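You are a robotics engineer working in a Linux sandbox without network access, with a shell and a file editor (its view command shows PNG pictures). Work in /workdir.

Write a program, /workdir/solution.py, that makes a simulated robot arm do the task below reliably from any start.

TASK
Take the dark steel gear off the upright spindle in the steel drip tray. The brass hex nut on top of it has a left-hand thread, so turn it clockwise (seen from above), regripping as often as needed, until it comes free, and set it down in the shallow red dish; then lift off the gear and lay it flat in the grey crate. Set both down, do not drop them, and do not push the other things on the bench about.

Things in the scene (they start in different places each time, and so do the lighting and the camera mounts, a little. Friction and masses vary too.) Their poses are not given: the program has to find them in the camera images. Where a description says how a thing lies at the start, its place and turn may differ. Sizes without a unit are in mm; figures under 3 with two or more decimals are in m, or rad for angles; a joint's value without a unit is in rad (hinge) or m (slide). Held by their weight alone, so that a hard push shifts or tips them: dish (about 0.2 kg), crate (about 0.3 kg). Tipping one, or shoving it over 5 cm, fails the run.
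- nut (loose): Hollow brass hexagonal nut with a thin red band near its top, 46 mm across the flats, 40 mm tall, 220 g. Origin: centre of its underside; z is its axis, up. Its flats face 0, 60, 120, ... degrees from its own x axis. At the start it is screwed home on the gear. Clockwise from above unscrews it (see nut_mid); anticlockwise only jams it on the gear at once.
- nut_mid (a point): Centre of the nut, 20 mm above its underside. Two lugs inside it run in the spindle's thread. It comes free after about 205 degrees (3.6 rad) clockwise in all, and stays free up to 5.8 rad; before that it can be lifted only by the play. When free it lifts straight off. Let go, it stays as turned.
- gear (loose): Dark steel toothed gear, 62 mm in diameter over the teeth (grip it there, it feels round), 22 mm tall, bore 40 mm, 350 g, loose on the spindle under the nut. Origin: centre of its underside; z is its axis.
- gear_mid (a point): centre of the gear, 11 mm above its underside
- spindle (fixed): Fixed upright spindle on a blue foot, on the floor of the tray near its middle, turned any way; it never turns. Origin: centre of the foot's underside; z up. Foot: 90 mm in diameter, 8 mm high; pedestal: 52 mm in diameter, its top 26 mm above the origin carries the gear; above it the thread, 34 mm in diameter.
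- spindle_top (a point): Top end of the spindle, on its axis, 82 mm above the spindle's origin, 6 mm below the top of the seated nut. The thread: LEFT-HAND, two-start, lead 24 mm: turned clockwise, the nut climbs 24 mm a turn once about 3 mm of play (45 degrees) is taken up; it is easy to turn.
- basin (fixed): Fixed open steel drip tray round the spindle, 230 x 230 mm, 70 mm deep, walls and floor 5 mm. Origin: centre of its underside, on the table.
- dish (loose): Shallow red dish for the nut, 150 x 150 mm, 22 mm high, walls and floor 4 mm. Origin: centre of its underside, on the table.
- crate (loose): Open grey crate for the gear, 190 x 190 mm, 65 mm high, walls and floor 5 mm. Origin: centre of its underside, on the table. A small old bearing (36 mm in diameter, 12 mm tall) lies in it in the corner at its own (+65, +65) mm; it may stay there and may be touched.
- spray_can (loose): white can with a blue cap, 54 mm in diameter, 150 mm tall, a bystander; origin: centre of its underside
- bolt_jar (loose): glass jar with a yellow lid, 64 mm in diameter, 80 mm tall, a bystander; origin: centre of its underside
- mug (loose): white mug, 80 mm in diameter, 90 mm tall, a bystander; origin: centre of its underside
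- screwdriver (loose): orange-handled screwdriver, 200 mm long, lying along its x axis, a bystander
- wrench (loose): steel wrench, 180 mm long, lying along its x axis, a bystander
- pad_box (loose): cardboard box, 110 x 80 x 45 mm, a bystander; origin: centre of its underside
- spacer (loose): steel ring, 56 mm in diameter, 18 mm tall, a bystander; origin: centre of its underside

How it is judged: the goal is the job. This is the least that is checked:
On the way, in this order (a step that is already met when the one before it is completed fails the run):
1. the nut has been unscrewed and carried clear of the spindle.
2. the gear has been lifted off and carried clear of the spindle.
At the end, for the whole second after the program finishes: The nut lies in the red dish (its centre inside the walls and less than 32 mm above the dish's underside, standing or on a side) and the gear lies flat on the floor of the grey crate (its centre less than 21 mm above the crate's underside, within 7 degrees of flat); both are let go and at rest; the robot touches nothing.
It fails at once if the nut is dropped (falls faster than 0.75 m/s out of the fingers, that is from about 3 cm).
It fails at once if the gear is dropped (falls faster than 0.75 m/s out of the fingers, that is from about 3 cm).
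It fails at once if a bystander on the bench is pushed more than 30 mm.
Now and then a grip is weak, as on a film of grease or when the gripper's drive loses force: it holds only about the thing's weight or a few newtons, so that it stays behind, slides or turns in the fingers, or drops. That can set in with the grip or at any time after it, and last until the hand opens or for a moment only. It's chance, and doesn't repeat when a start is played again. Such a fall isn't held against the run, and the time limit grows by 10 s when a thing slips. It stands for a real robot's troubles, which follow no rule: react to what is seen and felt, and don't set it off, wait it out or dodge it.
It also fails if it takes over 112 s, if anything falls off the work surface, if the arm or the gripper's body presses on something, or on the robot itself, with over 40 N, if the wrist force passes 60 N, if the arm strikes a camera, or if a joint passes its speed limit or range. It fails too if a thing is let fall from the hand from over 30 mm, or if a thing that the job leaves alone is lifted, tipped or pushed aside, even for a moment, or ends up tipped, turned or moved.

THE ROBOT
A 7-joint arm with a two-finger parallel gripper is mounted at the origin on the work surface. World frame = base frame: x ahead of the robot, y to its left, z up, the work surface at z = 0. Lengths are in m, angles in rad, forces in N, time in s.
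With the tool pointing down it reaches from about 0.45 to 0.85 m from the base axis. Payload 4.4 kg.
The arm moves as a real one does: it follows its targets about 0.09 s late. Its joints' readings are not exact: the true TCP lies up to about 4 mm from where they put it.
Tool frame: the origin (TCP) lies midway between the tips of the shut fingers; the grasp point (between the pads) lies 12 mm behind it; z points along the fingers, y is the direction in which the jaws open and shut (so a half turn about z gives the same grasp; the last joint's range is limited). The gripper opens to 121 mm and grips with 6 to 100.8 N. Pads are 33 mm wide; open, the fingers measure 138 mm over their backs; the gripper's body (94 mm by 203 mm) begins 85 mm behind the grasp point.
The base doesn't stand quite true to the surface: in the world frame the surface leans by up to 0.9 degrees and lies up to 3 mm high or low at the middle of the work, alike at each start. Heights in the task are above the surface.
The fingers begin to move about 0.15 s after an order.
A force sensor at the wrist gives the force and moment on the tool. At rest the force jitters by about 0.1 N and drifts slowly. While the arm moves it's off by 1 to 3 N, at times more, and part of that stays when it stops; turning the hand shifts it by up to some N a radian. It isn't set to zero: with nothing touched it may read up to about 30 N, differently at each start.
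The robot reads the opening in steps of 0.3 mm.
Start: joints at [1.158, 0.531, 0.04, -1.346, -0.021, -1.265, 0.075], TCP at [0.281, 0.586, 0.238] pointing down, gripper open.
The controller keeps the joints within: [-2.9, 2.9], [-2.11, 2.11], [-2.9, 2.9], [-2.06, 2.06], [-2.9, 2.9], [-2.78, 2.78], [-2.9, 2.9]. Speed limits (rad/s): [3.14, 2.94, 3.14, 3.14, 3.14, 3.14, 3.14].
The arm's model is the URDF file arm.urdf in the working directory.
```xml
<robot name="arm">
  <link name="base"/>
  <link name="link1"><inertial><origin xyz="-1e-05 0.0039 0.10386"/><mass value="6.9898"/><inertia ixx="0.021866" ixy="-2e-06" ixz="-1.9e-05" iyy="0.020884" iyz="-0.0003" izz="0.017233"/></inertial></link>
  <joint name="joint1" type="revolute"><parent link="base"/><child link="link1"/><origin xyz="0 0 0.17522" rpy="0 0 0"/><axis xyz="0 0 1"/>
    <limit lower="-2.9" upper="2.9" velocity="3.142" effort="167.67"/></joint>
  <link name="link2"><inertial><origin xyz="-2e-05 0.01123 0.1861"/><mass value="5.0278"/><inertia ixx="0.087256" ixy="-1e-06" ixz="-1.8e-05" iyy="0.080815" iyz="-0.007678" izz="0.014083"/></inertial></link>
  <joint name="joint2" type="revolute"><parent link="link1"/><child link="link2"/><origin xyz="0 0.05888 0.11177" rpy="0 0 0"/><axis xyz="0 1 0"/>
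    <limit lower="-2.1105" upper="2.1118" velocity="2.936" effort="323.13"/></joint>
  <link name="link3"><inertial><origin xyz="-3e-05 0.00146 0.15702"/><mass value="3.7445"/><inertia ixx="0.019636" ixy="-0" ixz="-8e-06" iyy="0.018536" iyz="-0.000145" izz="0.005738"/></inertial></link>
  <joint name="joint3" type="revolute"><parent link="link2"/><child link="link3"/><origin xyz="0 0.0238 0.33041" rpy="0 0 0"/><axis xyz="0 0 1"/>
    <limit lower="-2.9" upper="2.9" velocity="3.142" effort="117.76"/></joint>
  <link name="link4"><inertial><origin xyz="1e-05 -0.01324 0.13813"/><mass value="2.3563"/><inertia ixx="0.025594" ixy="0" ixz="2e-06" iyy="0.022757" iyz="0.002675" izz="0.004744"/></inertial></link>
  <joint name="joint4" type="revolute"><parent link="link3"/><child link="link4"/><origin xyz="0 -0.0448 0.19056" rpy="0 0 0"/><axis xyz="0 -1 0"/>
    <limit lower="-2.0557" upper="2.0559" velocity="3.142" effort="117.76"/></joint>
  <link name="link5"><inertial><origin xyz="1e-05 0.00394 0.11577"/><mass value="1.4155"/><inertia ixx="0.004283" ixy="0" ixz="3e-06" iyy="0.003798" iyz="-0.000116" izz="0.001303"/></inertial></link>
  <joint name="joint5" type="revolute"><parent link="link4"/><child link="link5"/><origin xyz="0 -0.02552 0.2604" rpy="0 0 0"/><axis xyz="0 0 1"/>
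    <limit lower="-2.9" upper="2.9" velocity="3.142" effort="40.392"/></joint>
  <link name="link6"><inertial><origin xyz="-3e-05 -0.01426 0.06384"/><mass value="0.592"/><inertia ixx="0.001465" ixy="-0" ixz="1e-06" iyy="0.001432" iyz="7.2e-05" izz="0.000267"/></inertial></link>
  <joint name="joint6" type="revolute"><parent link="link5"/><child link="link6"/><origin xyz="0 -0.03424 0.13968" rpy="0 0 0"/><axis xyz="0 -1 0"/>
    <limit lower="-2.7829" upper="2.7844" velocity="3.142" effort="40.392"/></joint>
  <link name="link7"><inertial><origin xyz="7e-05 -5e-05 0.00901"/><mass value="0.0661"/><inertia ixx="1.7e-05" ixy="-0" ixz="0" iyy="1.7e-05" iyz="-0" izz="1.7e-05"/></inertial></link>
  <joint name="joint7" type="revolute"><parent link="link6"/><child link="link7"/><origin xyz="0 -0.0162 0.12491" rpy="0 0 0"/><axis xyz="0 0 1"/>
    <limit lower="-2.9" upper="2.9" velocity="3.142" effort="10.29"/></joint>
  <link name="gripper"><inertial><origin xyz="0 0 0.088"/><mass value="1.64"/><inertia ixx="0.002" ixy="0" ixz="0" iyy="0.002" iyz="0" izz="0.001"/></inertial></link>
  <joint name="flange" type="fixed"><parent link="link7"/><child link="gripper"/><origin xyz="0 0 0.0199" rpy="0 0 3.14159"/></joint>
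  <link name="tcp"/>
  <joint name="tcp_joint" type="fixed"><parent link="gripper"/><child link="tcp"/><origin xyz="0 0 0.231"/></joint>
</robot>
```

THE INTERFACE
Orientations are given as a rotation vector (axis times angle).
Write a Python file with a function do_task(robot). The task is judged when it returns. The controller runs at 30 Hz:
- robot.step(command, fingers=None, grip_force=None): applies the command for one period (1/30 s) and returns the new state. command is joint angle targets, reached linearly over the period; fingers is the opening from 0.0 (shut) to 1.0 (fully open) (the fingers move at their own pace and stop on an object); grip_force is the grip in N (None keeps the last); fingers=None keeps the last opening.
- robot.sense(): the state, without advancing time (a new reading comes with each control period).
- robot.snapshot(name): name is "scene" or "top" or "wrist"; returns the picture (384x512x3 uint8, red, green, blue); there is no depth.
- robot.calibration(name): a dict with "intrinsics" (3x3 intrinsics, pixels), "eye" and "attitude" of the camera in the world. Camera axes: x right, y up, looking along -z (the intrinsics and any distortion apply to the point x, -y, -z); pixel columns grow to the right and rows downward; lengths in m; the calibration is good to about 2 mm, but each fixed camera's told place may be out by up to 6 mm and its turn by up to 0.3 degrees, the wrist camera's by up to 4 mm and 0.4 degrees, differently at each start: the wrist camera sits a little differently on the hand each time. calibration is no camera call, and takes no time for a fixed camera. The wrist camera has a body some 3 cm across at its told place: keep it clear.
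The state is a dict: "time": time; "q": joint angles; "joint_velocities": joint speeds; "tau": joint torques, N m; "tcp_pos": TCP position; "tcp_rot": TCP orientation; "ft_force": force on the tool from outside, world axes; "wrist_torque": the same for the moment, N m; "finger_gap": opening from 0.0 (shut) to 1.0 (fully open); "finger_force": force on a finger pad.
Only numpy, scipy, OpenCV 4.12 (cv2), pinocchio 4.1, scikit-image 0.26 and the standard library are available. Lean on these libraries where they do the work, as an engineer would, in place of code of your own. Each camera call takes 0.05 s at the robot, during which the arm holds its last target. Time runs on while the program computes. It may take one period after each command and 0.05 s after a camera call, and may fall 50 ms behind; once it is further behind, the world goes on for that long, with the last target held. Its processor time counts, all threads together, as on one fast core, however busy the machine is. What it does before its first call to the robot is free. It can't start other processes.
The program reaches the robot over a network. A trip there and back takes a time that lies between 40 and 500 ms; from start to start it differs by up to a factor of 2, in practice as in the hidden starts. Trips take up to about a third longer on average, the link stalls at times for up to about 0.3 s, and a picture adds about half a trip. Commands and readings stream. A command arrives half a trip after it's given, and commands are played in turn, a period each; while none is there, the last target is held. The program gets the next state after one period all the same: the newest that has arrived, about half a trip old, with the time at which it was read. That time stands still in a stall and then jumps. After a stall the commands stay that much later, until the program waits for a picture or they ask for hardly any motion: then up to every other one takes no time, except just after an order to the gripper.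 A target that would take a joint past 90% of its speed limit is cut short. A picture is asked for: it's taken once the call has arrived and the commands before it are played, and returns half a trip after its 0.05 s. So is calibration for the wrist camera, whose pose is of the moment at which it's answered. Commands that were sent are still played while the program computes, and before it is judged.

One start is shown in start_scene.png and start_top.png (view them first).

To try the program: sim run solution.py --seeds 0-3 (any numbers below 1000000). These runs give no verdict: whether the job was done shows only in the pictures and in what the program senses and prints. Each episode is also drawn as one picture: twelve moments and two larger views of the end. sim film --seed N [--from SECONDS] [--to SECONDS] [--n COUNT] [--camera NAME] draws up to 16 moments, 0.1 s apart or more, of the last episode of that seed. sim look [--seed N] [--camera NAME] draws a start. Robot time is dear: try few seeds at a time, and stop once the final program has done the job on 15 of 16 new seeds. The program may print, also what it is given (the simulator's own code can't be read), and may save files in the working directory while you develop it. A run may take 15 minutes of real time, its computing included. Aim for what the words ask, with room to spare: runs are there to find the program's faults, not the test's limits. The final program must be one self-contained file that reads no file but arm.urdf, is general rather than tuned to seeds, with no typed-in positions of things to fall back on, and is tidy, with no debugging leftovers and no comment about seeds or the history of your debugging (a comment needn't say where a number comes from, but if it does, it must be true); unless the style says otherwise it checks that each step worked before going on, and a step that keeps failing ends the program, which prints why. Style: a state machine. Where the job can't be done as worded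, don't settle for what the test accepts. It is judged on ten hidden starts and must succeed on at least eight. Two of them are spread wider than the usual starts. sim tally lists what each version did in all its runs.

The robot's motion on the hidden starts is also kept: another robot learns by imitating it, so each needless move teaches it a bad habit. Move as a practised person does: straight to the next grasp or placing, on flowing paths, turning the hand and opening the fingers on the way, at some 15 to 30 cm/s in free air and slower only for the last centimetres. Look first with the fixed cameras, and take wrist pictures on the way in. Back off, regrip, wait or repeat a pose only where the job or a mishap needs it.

```bash
cd /workdir; ls -la; sim --help; cat arm.urdf | head -5; nproc
```

View /workdir/start_scene.png

View /workdir/start_top.png

```text
total 548
drwxr-xr-x  3 agent agent   4096 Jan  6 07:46 .
drwxr-xr-x 23 root  root    4096 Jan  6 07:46 ..
-rw-r--r--  1 agent agent   3484 Jan  1  1970 arm.urdf
drwxr-xr-x  2 agent agent   4096 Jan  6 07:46 pics
-rw-r--r--  1 agent agent 286903 Jan  1  1970 start_scene.png
-rw-r--r--  1 agent agent 253716 Jan  1  1970 start_top.png
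usage: sim [-h] {run,look,film,tally} ...

positional arguments:
  {run,look,film,tally}

options:
  -h, --help            show this help message and exit
<robot name="arm">
  <link name="base"/>
  <link name="link1"><inertial><origin xyz="-1e-05 0.0039 0.10386"/><mass value="6.9898"/><inertia ixx="0.021866" ixy="-2e-06" ixz="-1.9e-05" iyy="0.020884" iyz="-0.0003" izz="0.017233"/></inertial></link>
  <joint name="joint1" type="revolute"><parent link="base"/><child link="link1"/><origin xyz="0 0 0.17522" rpy="0 0 0"/><axis xyz="0 0 1"/>
    <limit lower="-2.9" upper="2.9" velocity="3.142" effort="167.67"/></joint>
4
```

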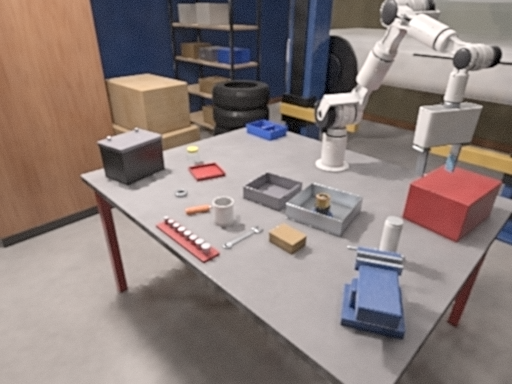

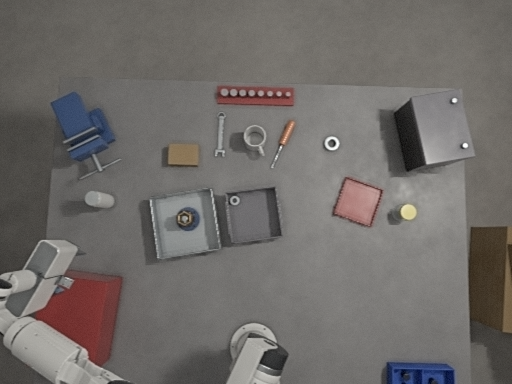

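```bash
cd /workdir; for c in run look film tally; do sim $c --help; done; ls pics; for s in 1 2 3; do sim look --seed $s; done; ls pics
```

```text
usage: sim run [-h] [--seeds SEEDS] [--film] program

positional arguments:
  program

options:
  -h, --help     show this help message and exit
  --seeds SEEDS
  --film
usage: sim look [-h] [--seed SEED] [--camera CAMERA]

options:
  -h, --help       show this help message and exit
  --seed SEED
  --camera CAMERA
usage: sim film [-h] [--seed SEED] [--from START] [--to STOP] [--n N]
                [--camera CAMERA]

options:
  -h, --help       show this help message and exit
  --seed SEED
  --from START
  --to STOP
  --n N
  --camera CAMERA
usage: sim tally [-h] [program]

positional arguments:
  program

options:
  -h, --help  show this help message and exit
picture: /workdir/pics/look_1.png
picture: /workdir/pics/look_2.png
picture: /workdir/pics/look_3.png
look_1.png
look_2.png
look_3.png
```

View /workdir/pics/look_1.png

View /workdir/pics/look_2.png

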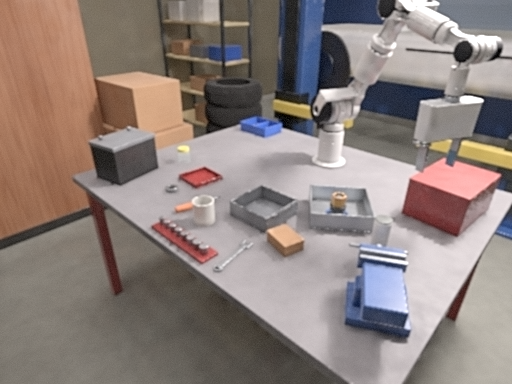

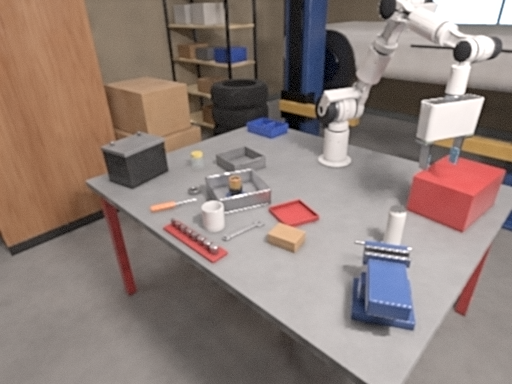

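```bash
cd /workdir; mkdir -p dev data; cat > dev/grab.py <<'E'
import numpy as np, pickle, time, os
def do_task(robot):
    d={}
    s=robot.sense(); d['s']=s
    for n in ('top','scene','wrist'):
        d[n]=robot.snapshot(n); d[n+'_cal']=robot.calibration(n)
        print(n, robot.sense()['time'])
    print(s); print(d['top_cal'],d['scene_cal'],d['wrist_cal'])
    k=len(os.listdir('data'))
    pickle.dump(d,open('data/start_%d.pkl'%int(abs(d['top_cal']['eye'][0])*1e9),'wb'))
E
sim run dev/grab.py --seeds 0-1; ls data pics
```

```text
seed 0: ran (2.98 s)
  peaks (forces smoothed over 0.04 s; joint_speed as a share of its limit): {'wrist_N': 0.02, 'joint_speed': 0.0}
  printed:
    top 0.3083
    scene 0.8
    wrist 1.55
    {'time': 0.0, 'q': array([ 1.15828638,  0.53120773,  0.04036878, -1.34648336, -0.02127656,
           -1.26501446,  0.0754067 ]), 'joint_velocities': array([-0.00332162, -0.00116517, -0.00234006, -0.00077181,  0.00140901,
            0.00636523,  0.0003373 ]), 'tau': array([ 3.43252230e-01, -5.00327046e+01, -2.00589027e+00,  1.67332569e+01,
           -1.00663921e+00, -1.64123498e-02,  1.57189202e-02]), 'tcp_pos': array([0.28063289, 0.58592782, 0.23820938]), 'tcp_rot': array([ 2.65805639e+00,  1.67408709e+00, -1.02216971e-03]), 'ft_force': array([  3.21907773,   6.23966187, -10.45478834]), 'wrist_torque': array([ 0.14114535, -0.18657321, -0.07075724]), 'finger_force': 0.0, 'finger_gap': 0.9989431968295904}
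    {'intrinsics': array([[397.33771772,   0.        , 253.96917577],
           [  0.        , 397.33771772, 184.56696841],
           [  0.        ,   0.        ,   1.        ]]), 'eye': array([0.42187438, 0.01718819, 1.5118976 ]), 'attitude': array([ 0.0963013 , -0.10169385, -1.57568277])} {'intrinsics': array([[349.14516312,   0.        , 256.13808423],
           [  0.        , 349.14516312, 189.65507942],
           [  0.        ,   0.        ,   1.        ]]), 'eye': array([1.49246337, 0.91469825, 0.77605801]), 'attitude': array([0.51447881, 1.21993813, 2.07634165])} {'intrinsics': array([[281.22449504,   0.        , 258.7550942 ],
           [  0.        , 281.22449504, 192.00380898],
           [  0.        ,   0.        ,   1.        ]]), 'eye': array([0.30157624, 0.66112535, 0.44951622]), 'attitude': array([-0.23251639,  0.0520486 , -0.44589125])}
seed 1: ran (3.15 s)
  peaks (forces smoothed over 0.04 s; joint_speed as a share of its limit): {'wrist_N': 0.02, 'joint_speed': 0.0}
  printed:
    top 0.375
    scene 0.8333
    wrist 1.7
    {'time': 0.0, 'q': array([ 1.15829068,  0.53121167,  0.04036278, -1.34648764, -0.02127535,
           -1.26500308,  0.0753982 ]), 'joint_velocities': array([-2.86642041e-03, -9.12017838e-06,  3.59892615e-03,  1.92114131e-03,
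            1.79975305e-03,  4.00238082e-03,  1.22912521e-03]), 'tau': array([ 3.45521709e-01, -5.00158175e+01, -1.99777203e+00,  1.67533590e+01,
           -9.91596413e-01, -9.92652764e-03,  1.54545139e-02]), 'tcp_pos': array([0.28063361, 0.58592911, 0.23820544]), 'tcp_rot': array([ 2.65805063e+00,  1.67409709e+00, -1.01676728e-03]), 'ft_force': array([ 0.94371951, -5.9109526 , -2.69489679]), 'wrist_torque': array([-0.0578002 ,  0.01388728, -0.07532892]), 'finger_force': 0.0, 'finger_gap': 0.9989431968295904}
    {'intrinsics': array([[397.33771772,   0.        , 253.96917577],
           [  0.        , 397.33771772, 184.56696841],
           [  0.        ,   0.        ,   1.        ]]), 'eye': array([0.40421273, 0.02780021, 1.53280666]), 'attitude': array([ 0.1056744 , -0.10389356, -1.58841554])} {'intrinsics': array([[349.14516312,   0.        , 256.13808423],
           [  0.        , 349.14516312, 189.65507942],
           [  0.        ,   0.        ,   1.        ]]), 'eye': array([1.49554117, 0.89321236, 0.73774557]), 'attitude': array([0.52708473, 1.22469134, 2.0552921 ])} {'intrinsics': array([[281.22449504,   0.        , 258.7550942 ],
           [  0.        , 281.22449504, 192.00380898],
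           [  0.        ,   0.        ,   1.        ]]), 'eye': array([0.30157754, 0.66112451, 0.44951711]), 'attitude': array([-0.23251652,  0.05204837, -0.44589113])}
2 run
data:
start_404212732.pkl
start_421874384.pkl

pics:
look_1.png
look_2.png
look_3.png
```

```bash
cd /workdir; cat > dev/grab.py <<'E'
import numpy as np, pickle, time, os
def do_task(robot):
    d={}
    for n in ('top','scene'):
        d[n]=robot.snapshot(n); d[n+'_cal']=robot.calibration(n)
    k=int(abs(d['top_cal']['eye'][0])*1e9)
    print(k)
    pickle.dump(d,open('data/start_%d.pkl'%k,'wb'))
E
sim run dev/grab.py --seeds 2-15 | grep -v peaks | grep -v printed | paste - - | tee dev/seedmap.txt
```

```text
seed 2: ran (1.97 s)	    415602555
seed 3: ran (1.99 s)	    428625047
seed 4: ran (2.02 s)	    405243549
seed 5: ran (2.23 s)	    414232118
seed 6: ran (2.06 s)	    441379944
seed 7: ran (2.04 s)	    401127582
seed 8: ran (2.13 s)	    436195376
seed 9: ran (2.26 s)	    414543574
seed 10: ran (2.02 s)	    440942119
seed 11: ran (2.02 s)	    411095819
seed 12: ran (2.35 s)	    423850738
seed 13: ran (2.02 s)	    438449876
seed 14: ran (2.14 s)	    435385373
seed 15: ran (2.23 s)	    411592045
14 run
```

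```bash
cd /workdir; cat > dev/ren.py <<'E'
import re,os,pickle,cv2,numpy as np
m={0:421874384,1:404212732}
for l in open('dev/seedmap.txt'):
    r=re.match(r'seed (\d+).*\s(\d+)$',l.strip())
    if r: m[int(r[1])]=int(r[2])
for s,k in m.items(): os.rename(f'data/start_{k}.pkl',f'data/s{s}.pkl')
E
python3 dev/ren.py; cat > dev/mont.py <<'E'
import pickle,cv2,numpy as np
ims=[pickle.load(open(f'data/s{s}.pkl','rb'))['top'][70:330,60:460] for s in range(16)]
cv2.imwrite('pics/m.png',np.vstack([np.hstack(ims[i*4:i*4+4]) for i in range(4)])[...,::-1])
d=pickle.load(open('data/s0.pkl','rb'))
cv2.imwrite('pics/a.png',np.vstack([cv2.resize(d['top'][160:280,130:400],None,fx=5,fy=5,interpolation=cv2.INTER_CUBIC),cv2.resize(d['scene'][140:260,140:410],None,fx=5,fy=5,interpolation=cv2.INTER_CUBIC)])[...,::-1])
cv2.imwrite('pics/b.png',d['wrist'][...,::-1])
E
python3 dev/mont.py
```

View /workdir/pics/m.png

View /workdir/pics/a.png

View /workdir/pics/b.png

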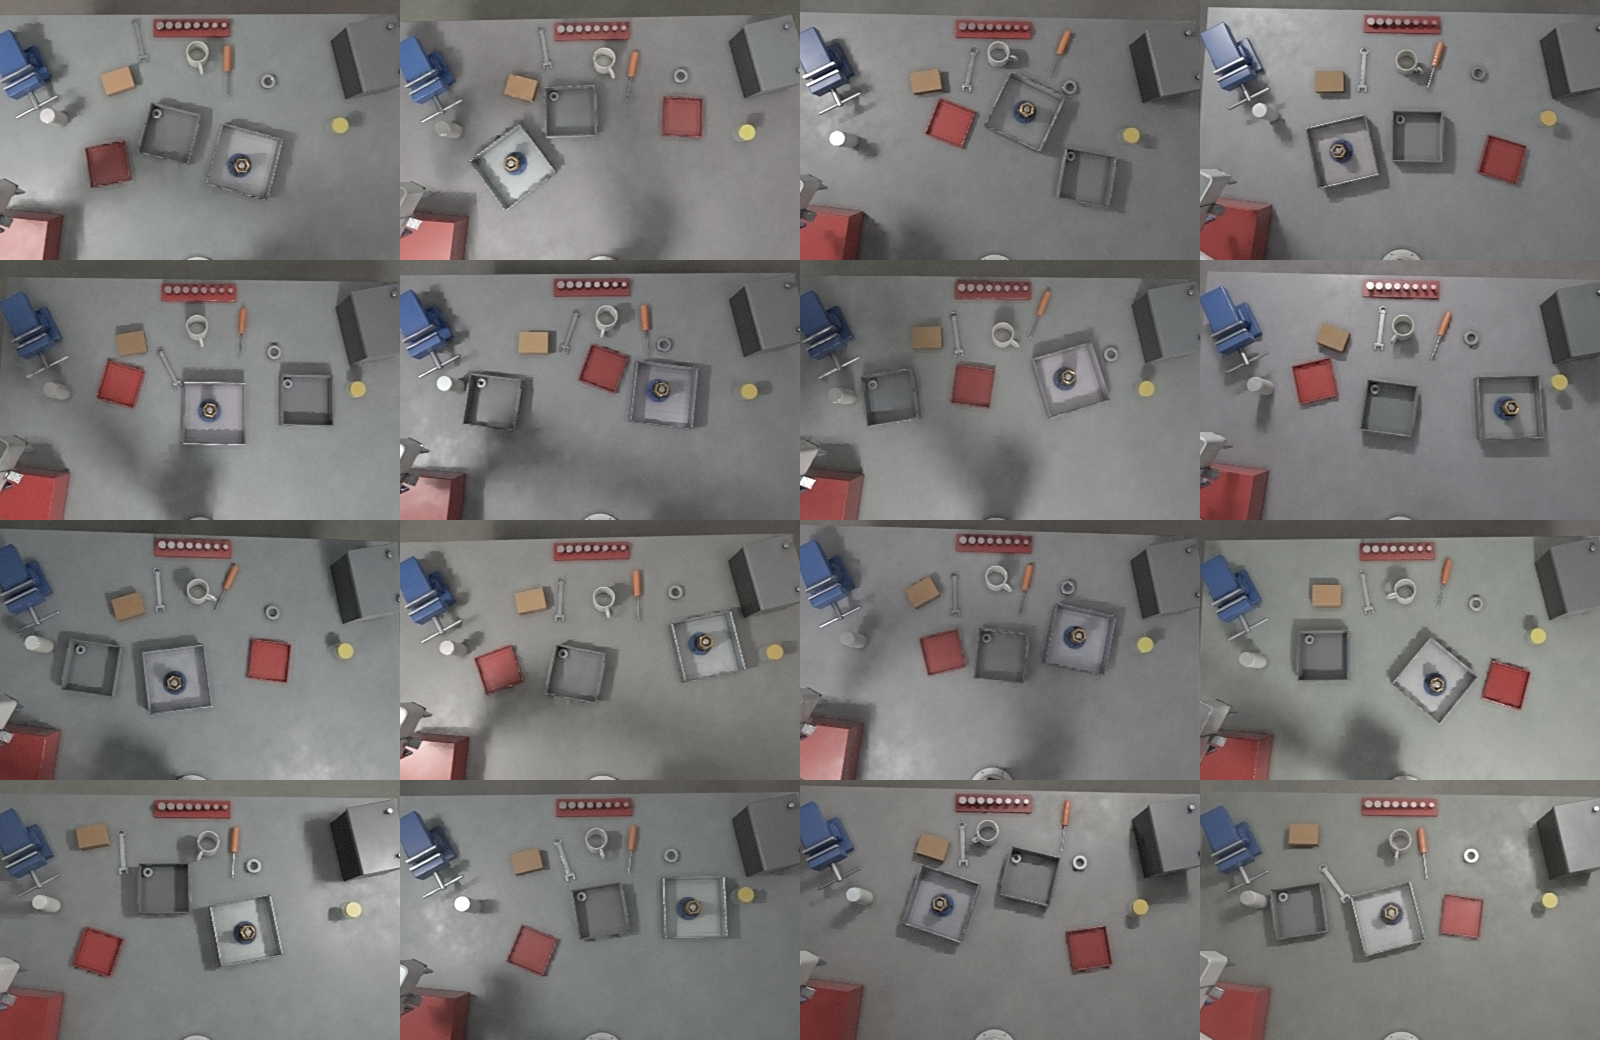

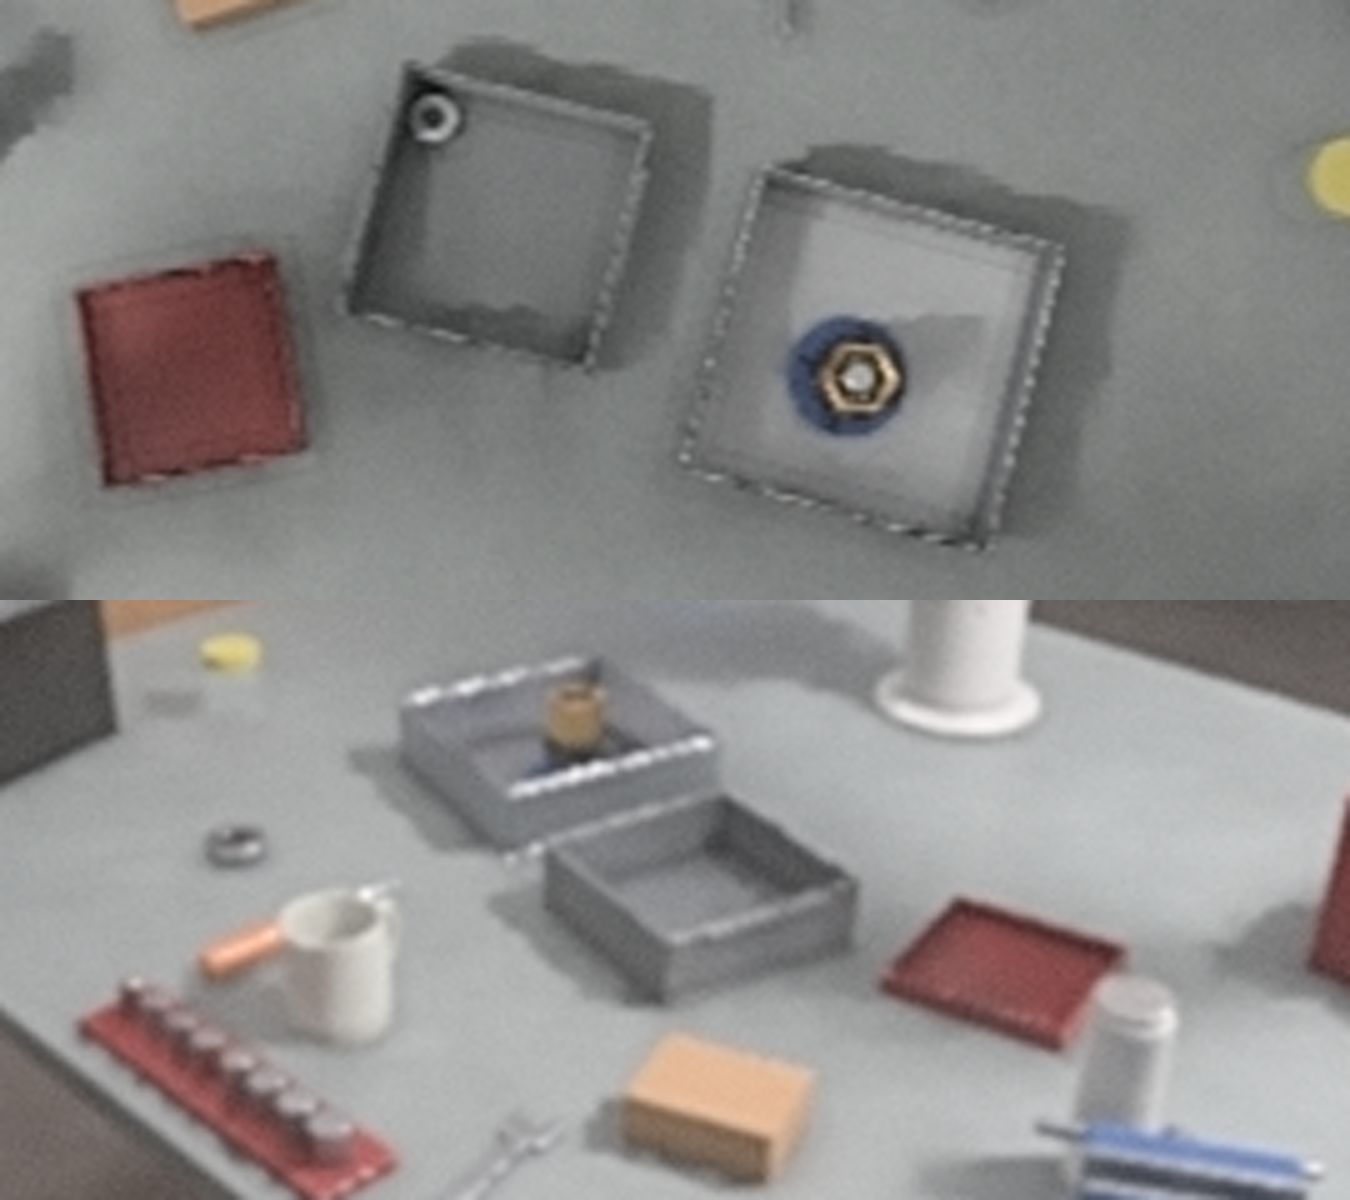

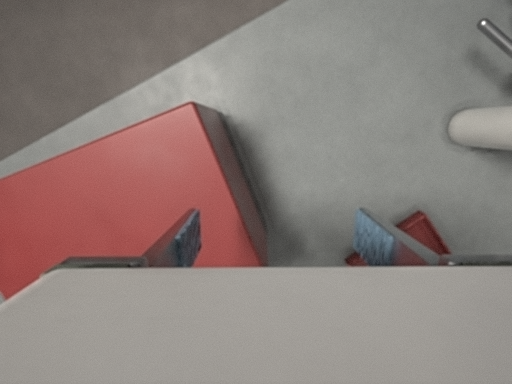

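```bash
cd /workdir; cat > dev/p1.py <<'E'
import pickle,cv2,numpy as np,time
from scipy.spatial.transform import Rotation
class View:
    def __init__(s,img,K,eye,R):
        s.img,s.K,s.eye,s.R=img,K,eye,R
    def project(s,p):
        c=(np.asarray(p)-s.eye)@s.R*[1,-1,-1]
        return (c@s.K.T)[...,:2]/c[...,2:]
    def plan(s,z,org,res,shape):
        A=np.array([[res,0,org[0]-s.eye[0]],[0,res,org[1]-s.eye[1]],[0,0,z-s.eye[2]]])
        H=s.K@np.diag([1,-1,-1])@s.R.T@A
        return cv2.warpPerspective(s.img,H,shape,flags=cv2.INTER_LINEAR|cv2.WARP_INVERSE_MAP,borderMode=cv2.BORDER_REPLICATE)
def load(seed):
    d=pickle.load(open(f'data/s{seed}.pkl','rb'))
    return [View(d[n],d[n+'_cal']['intrinsics'],d[n+'_cal']['eye'],Rotation.from_rotvec(d[n+'_cal']['attitude']).as_matrix()) for n in('top','scene')]
if __name__=='__main__':
    out=[]
    for s in (0,5,10):
        v=load(s)
        out.append(np.hstack([x.plan(.065,(.2,-.75),.002,(400,750)) for x in v]).transpose(1,0,2))
    cv2.imwrite('pics/a.png',np.hstack(out)[...,::-1])
E
python3 dev/p1.py
```

View /workdir/pics/a.png

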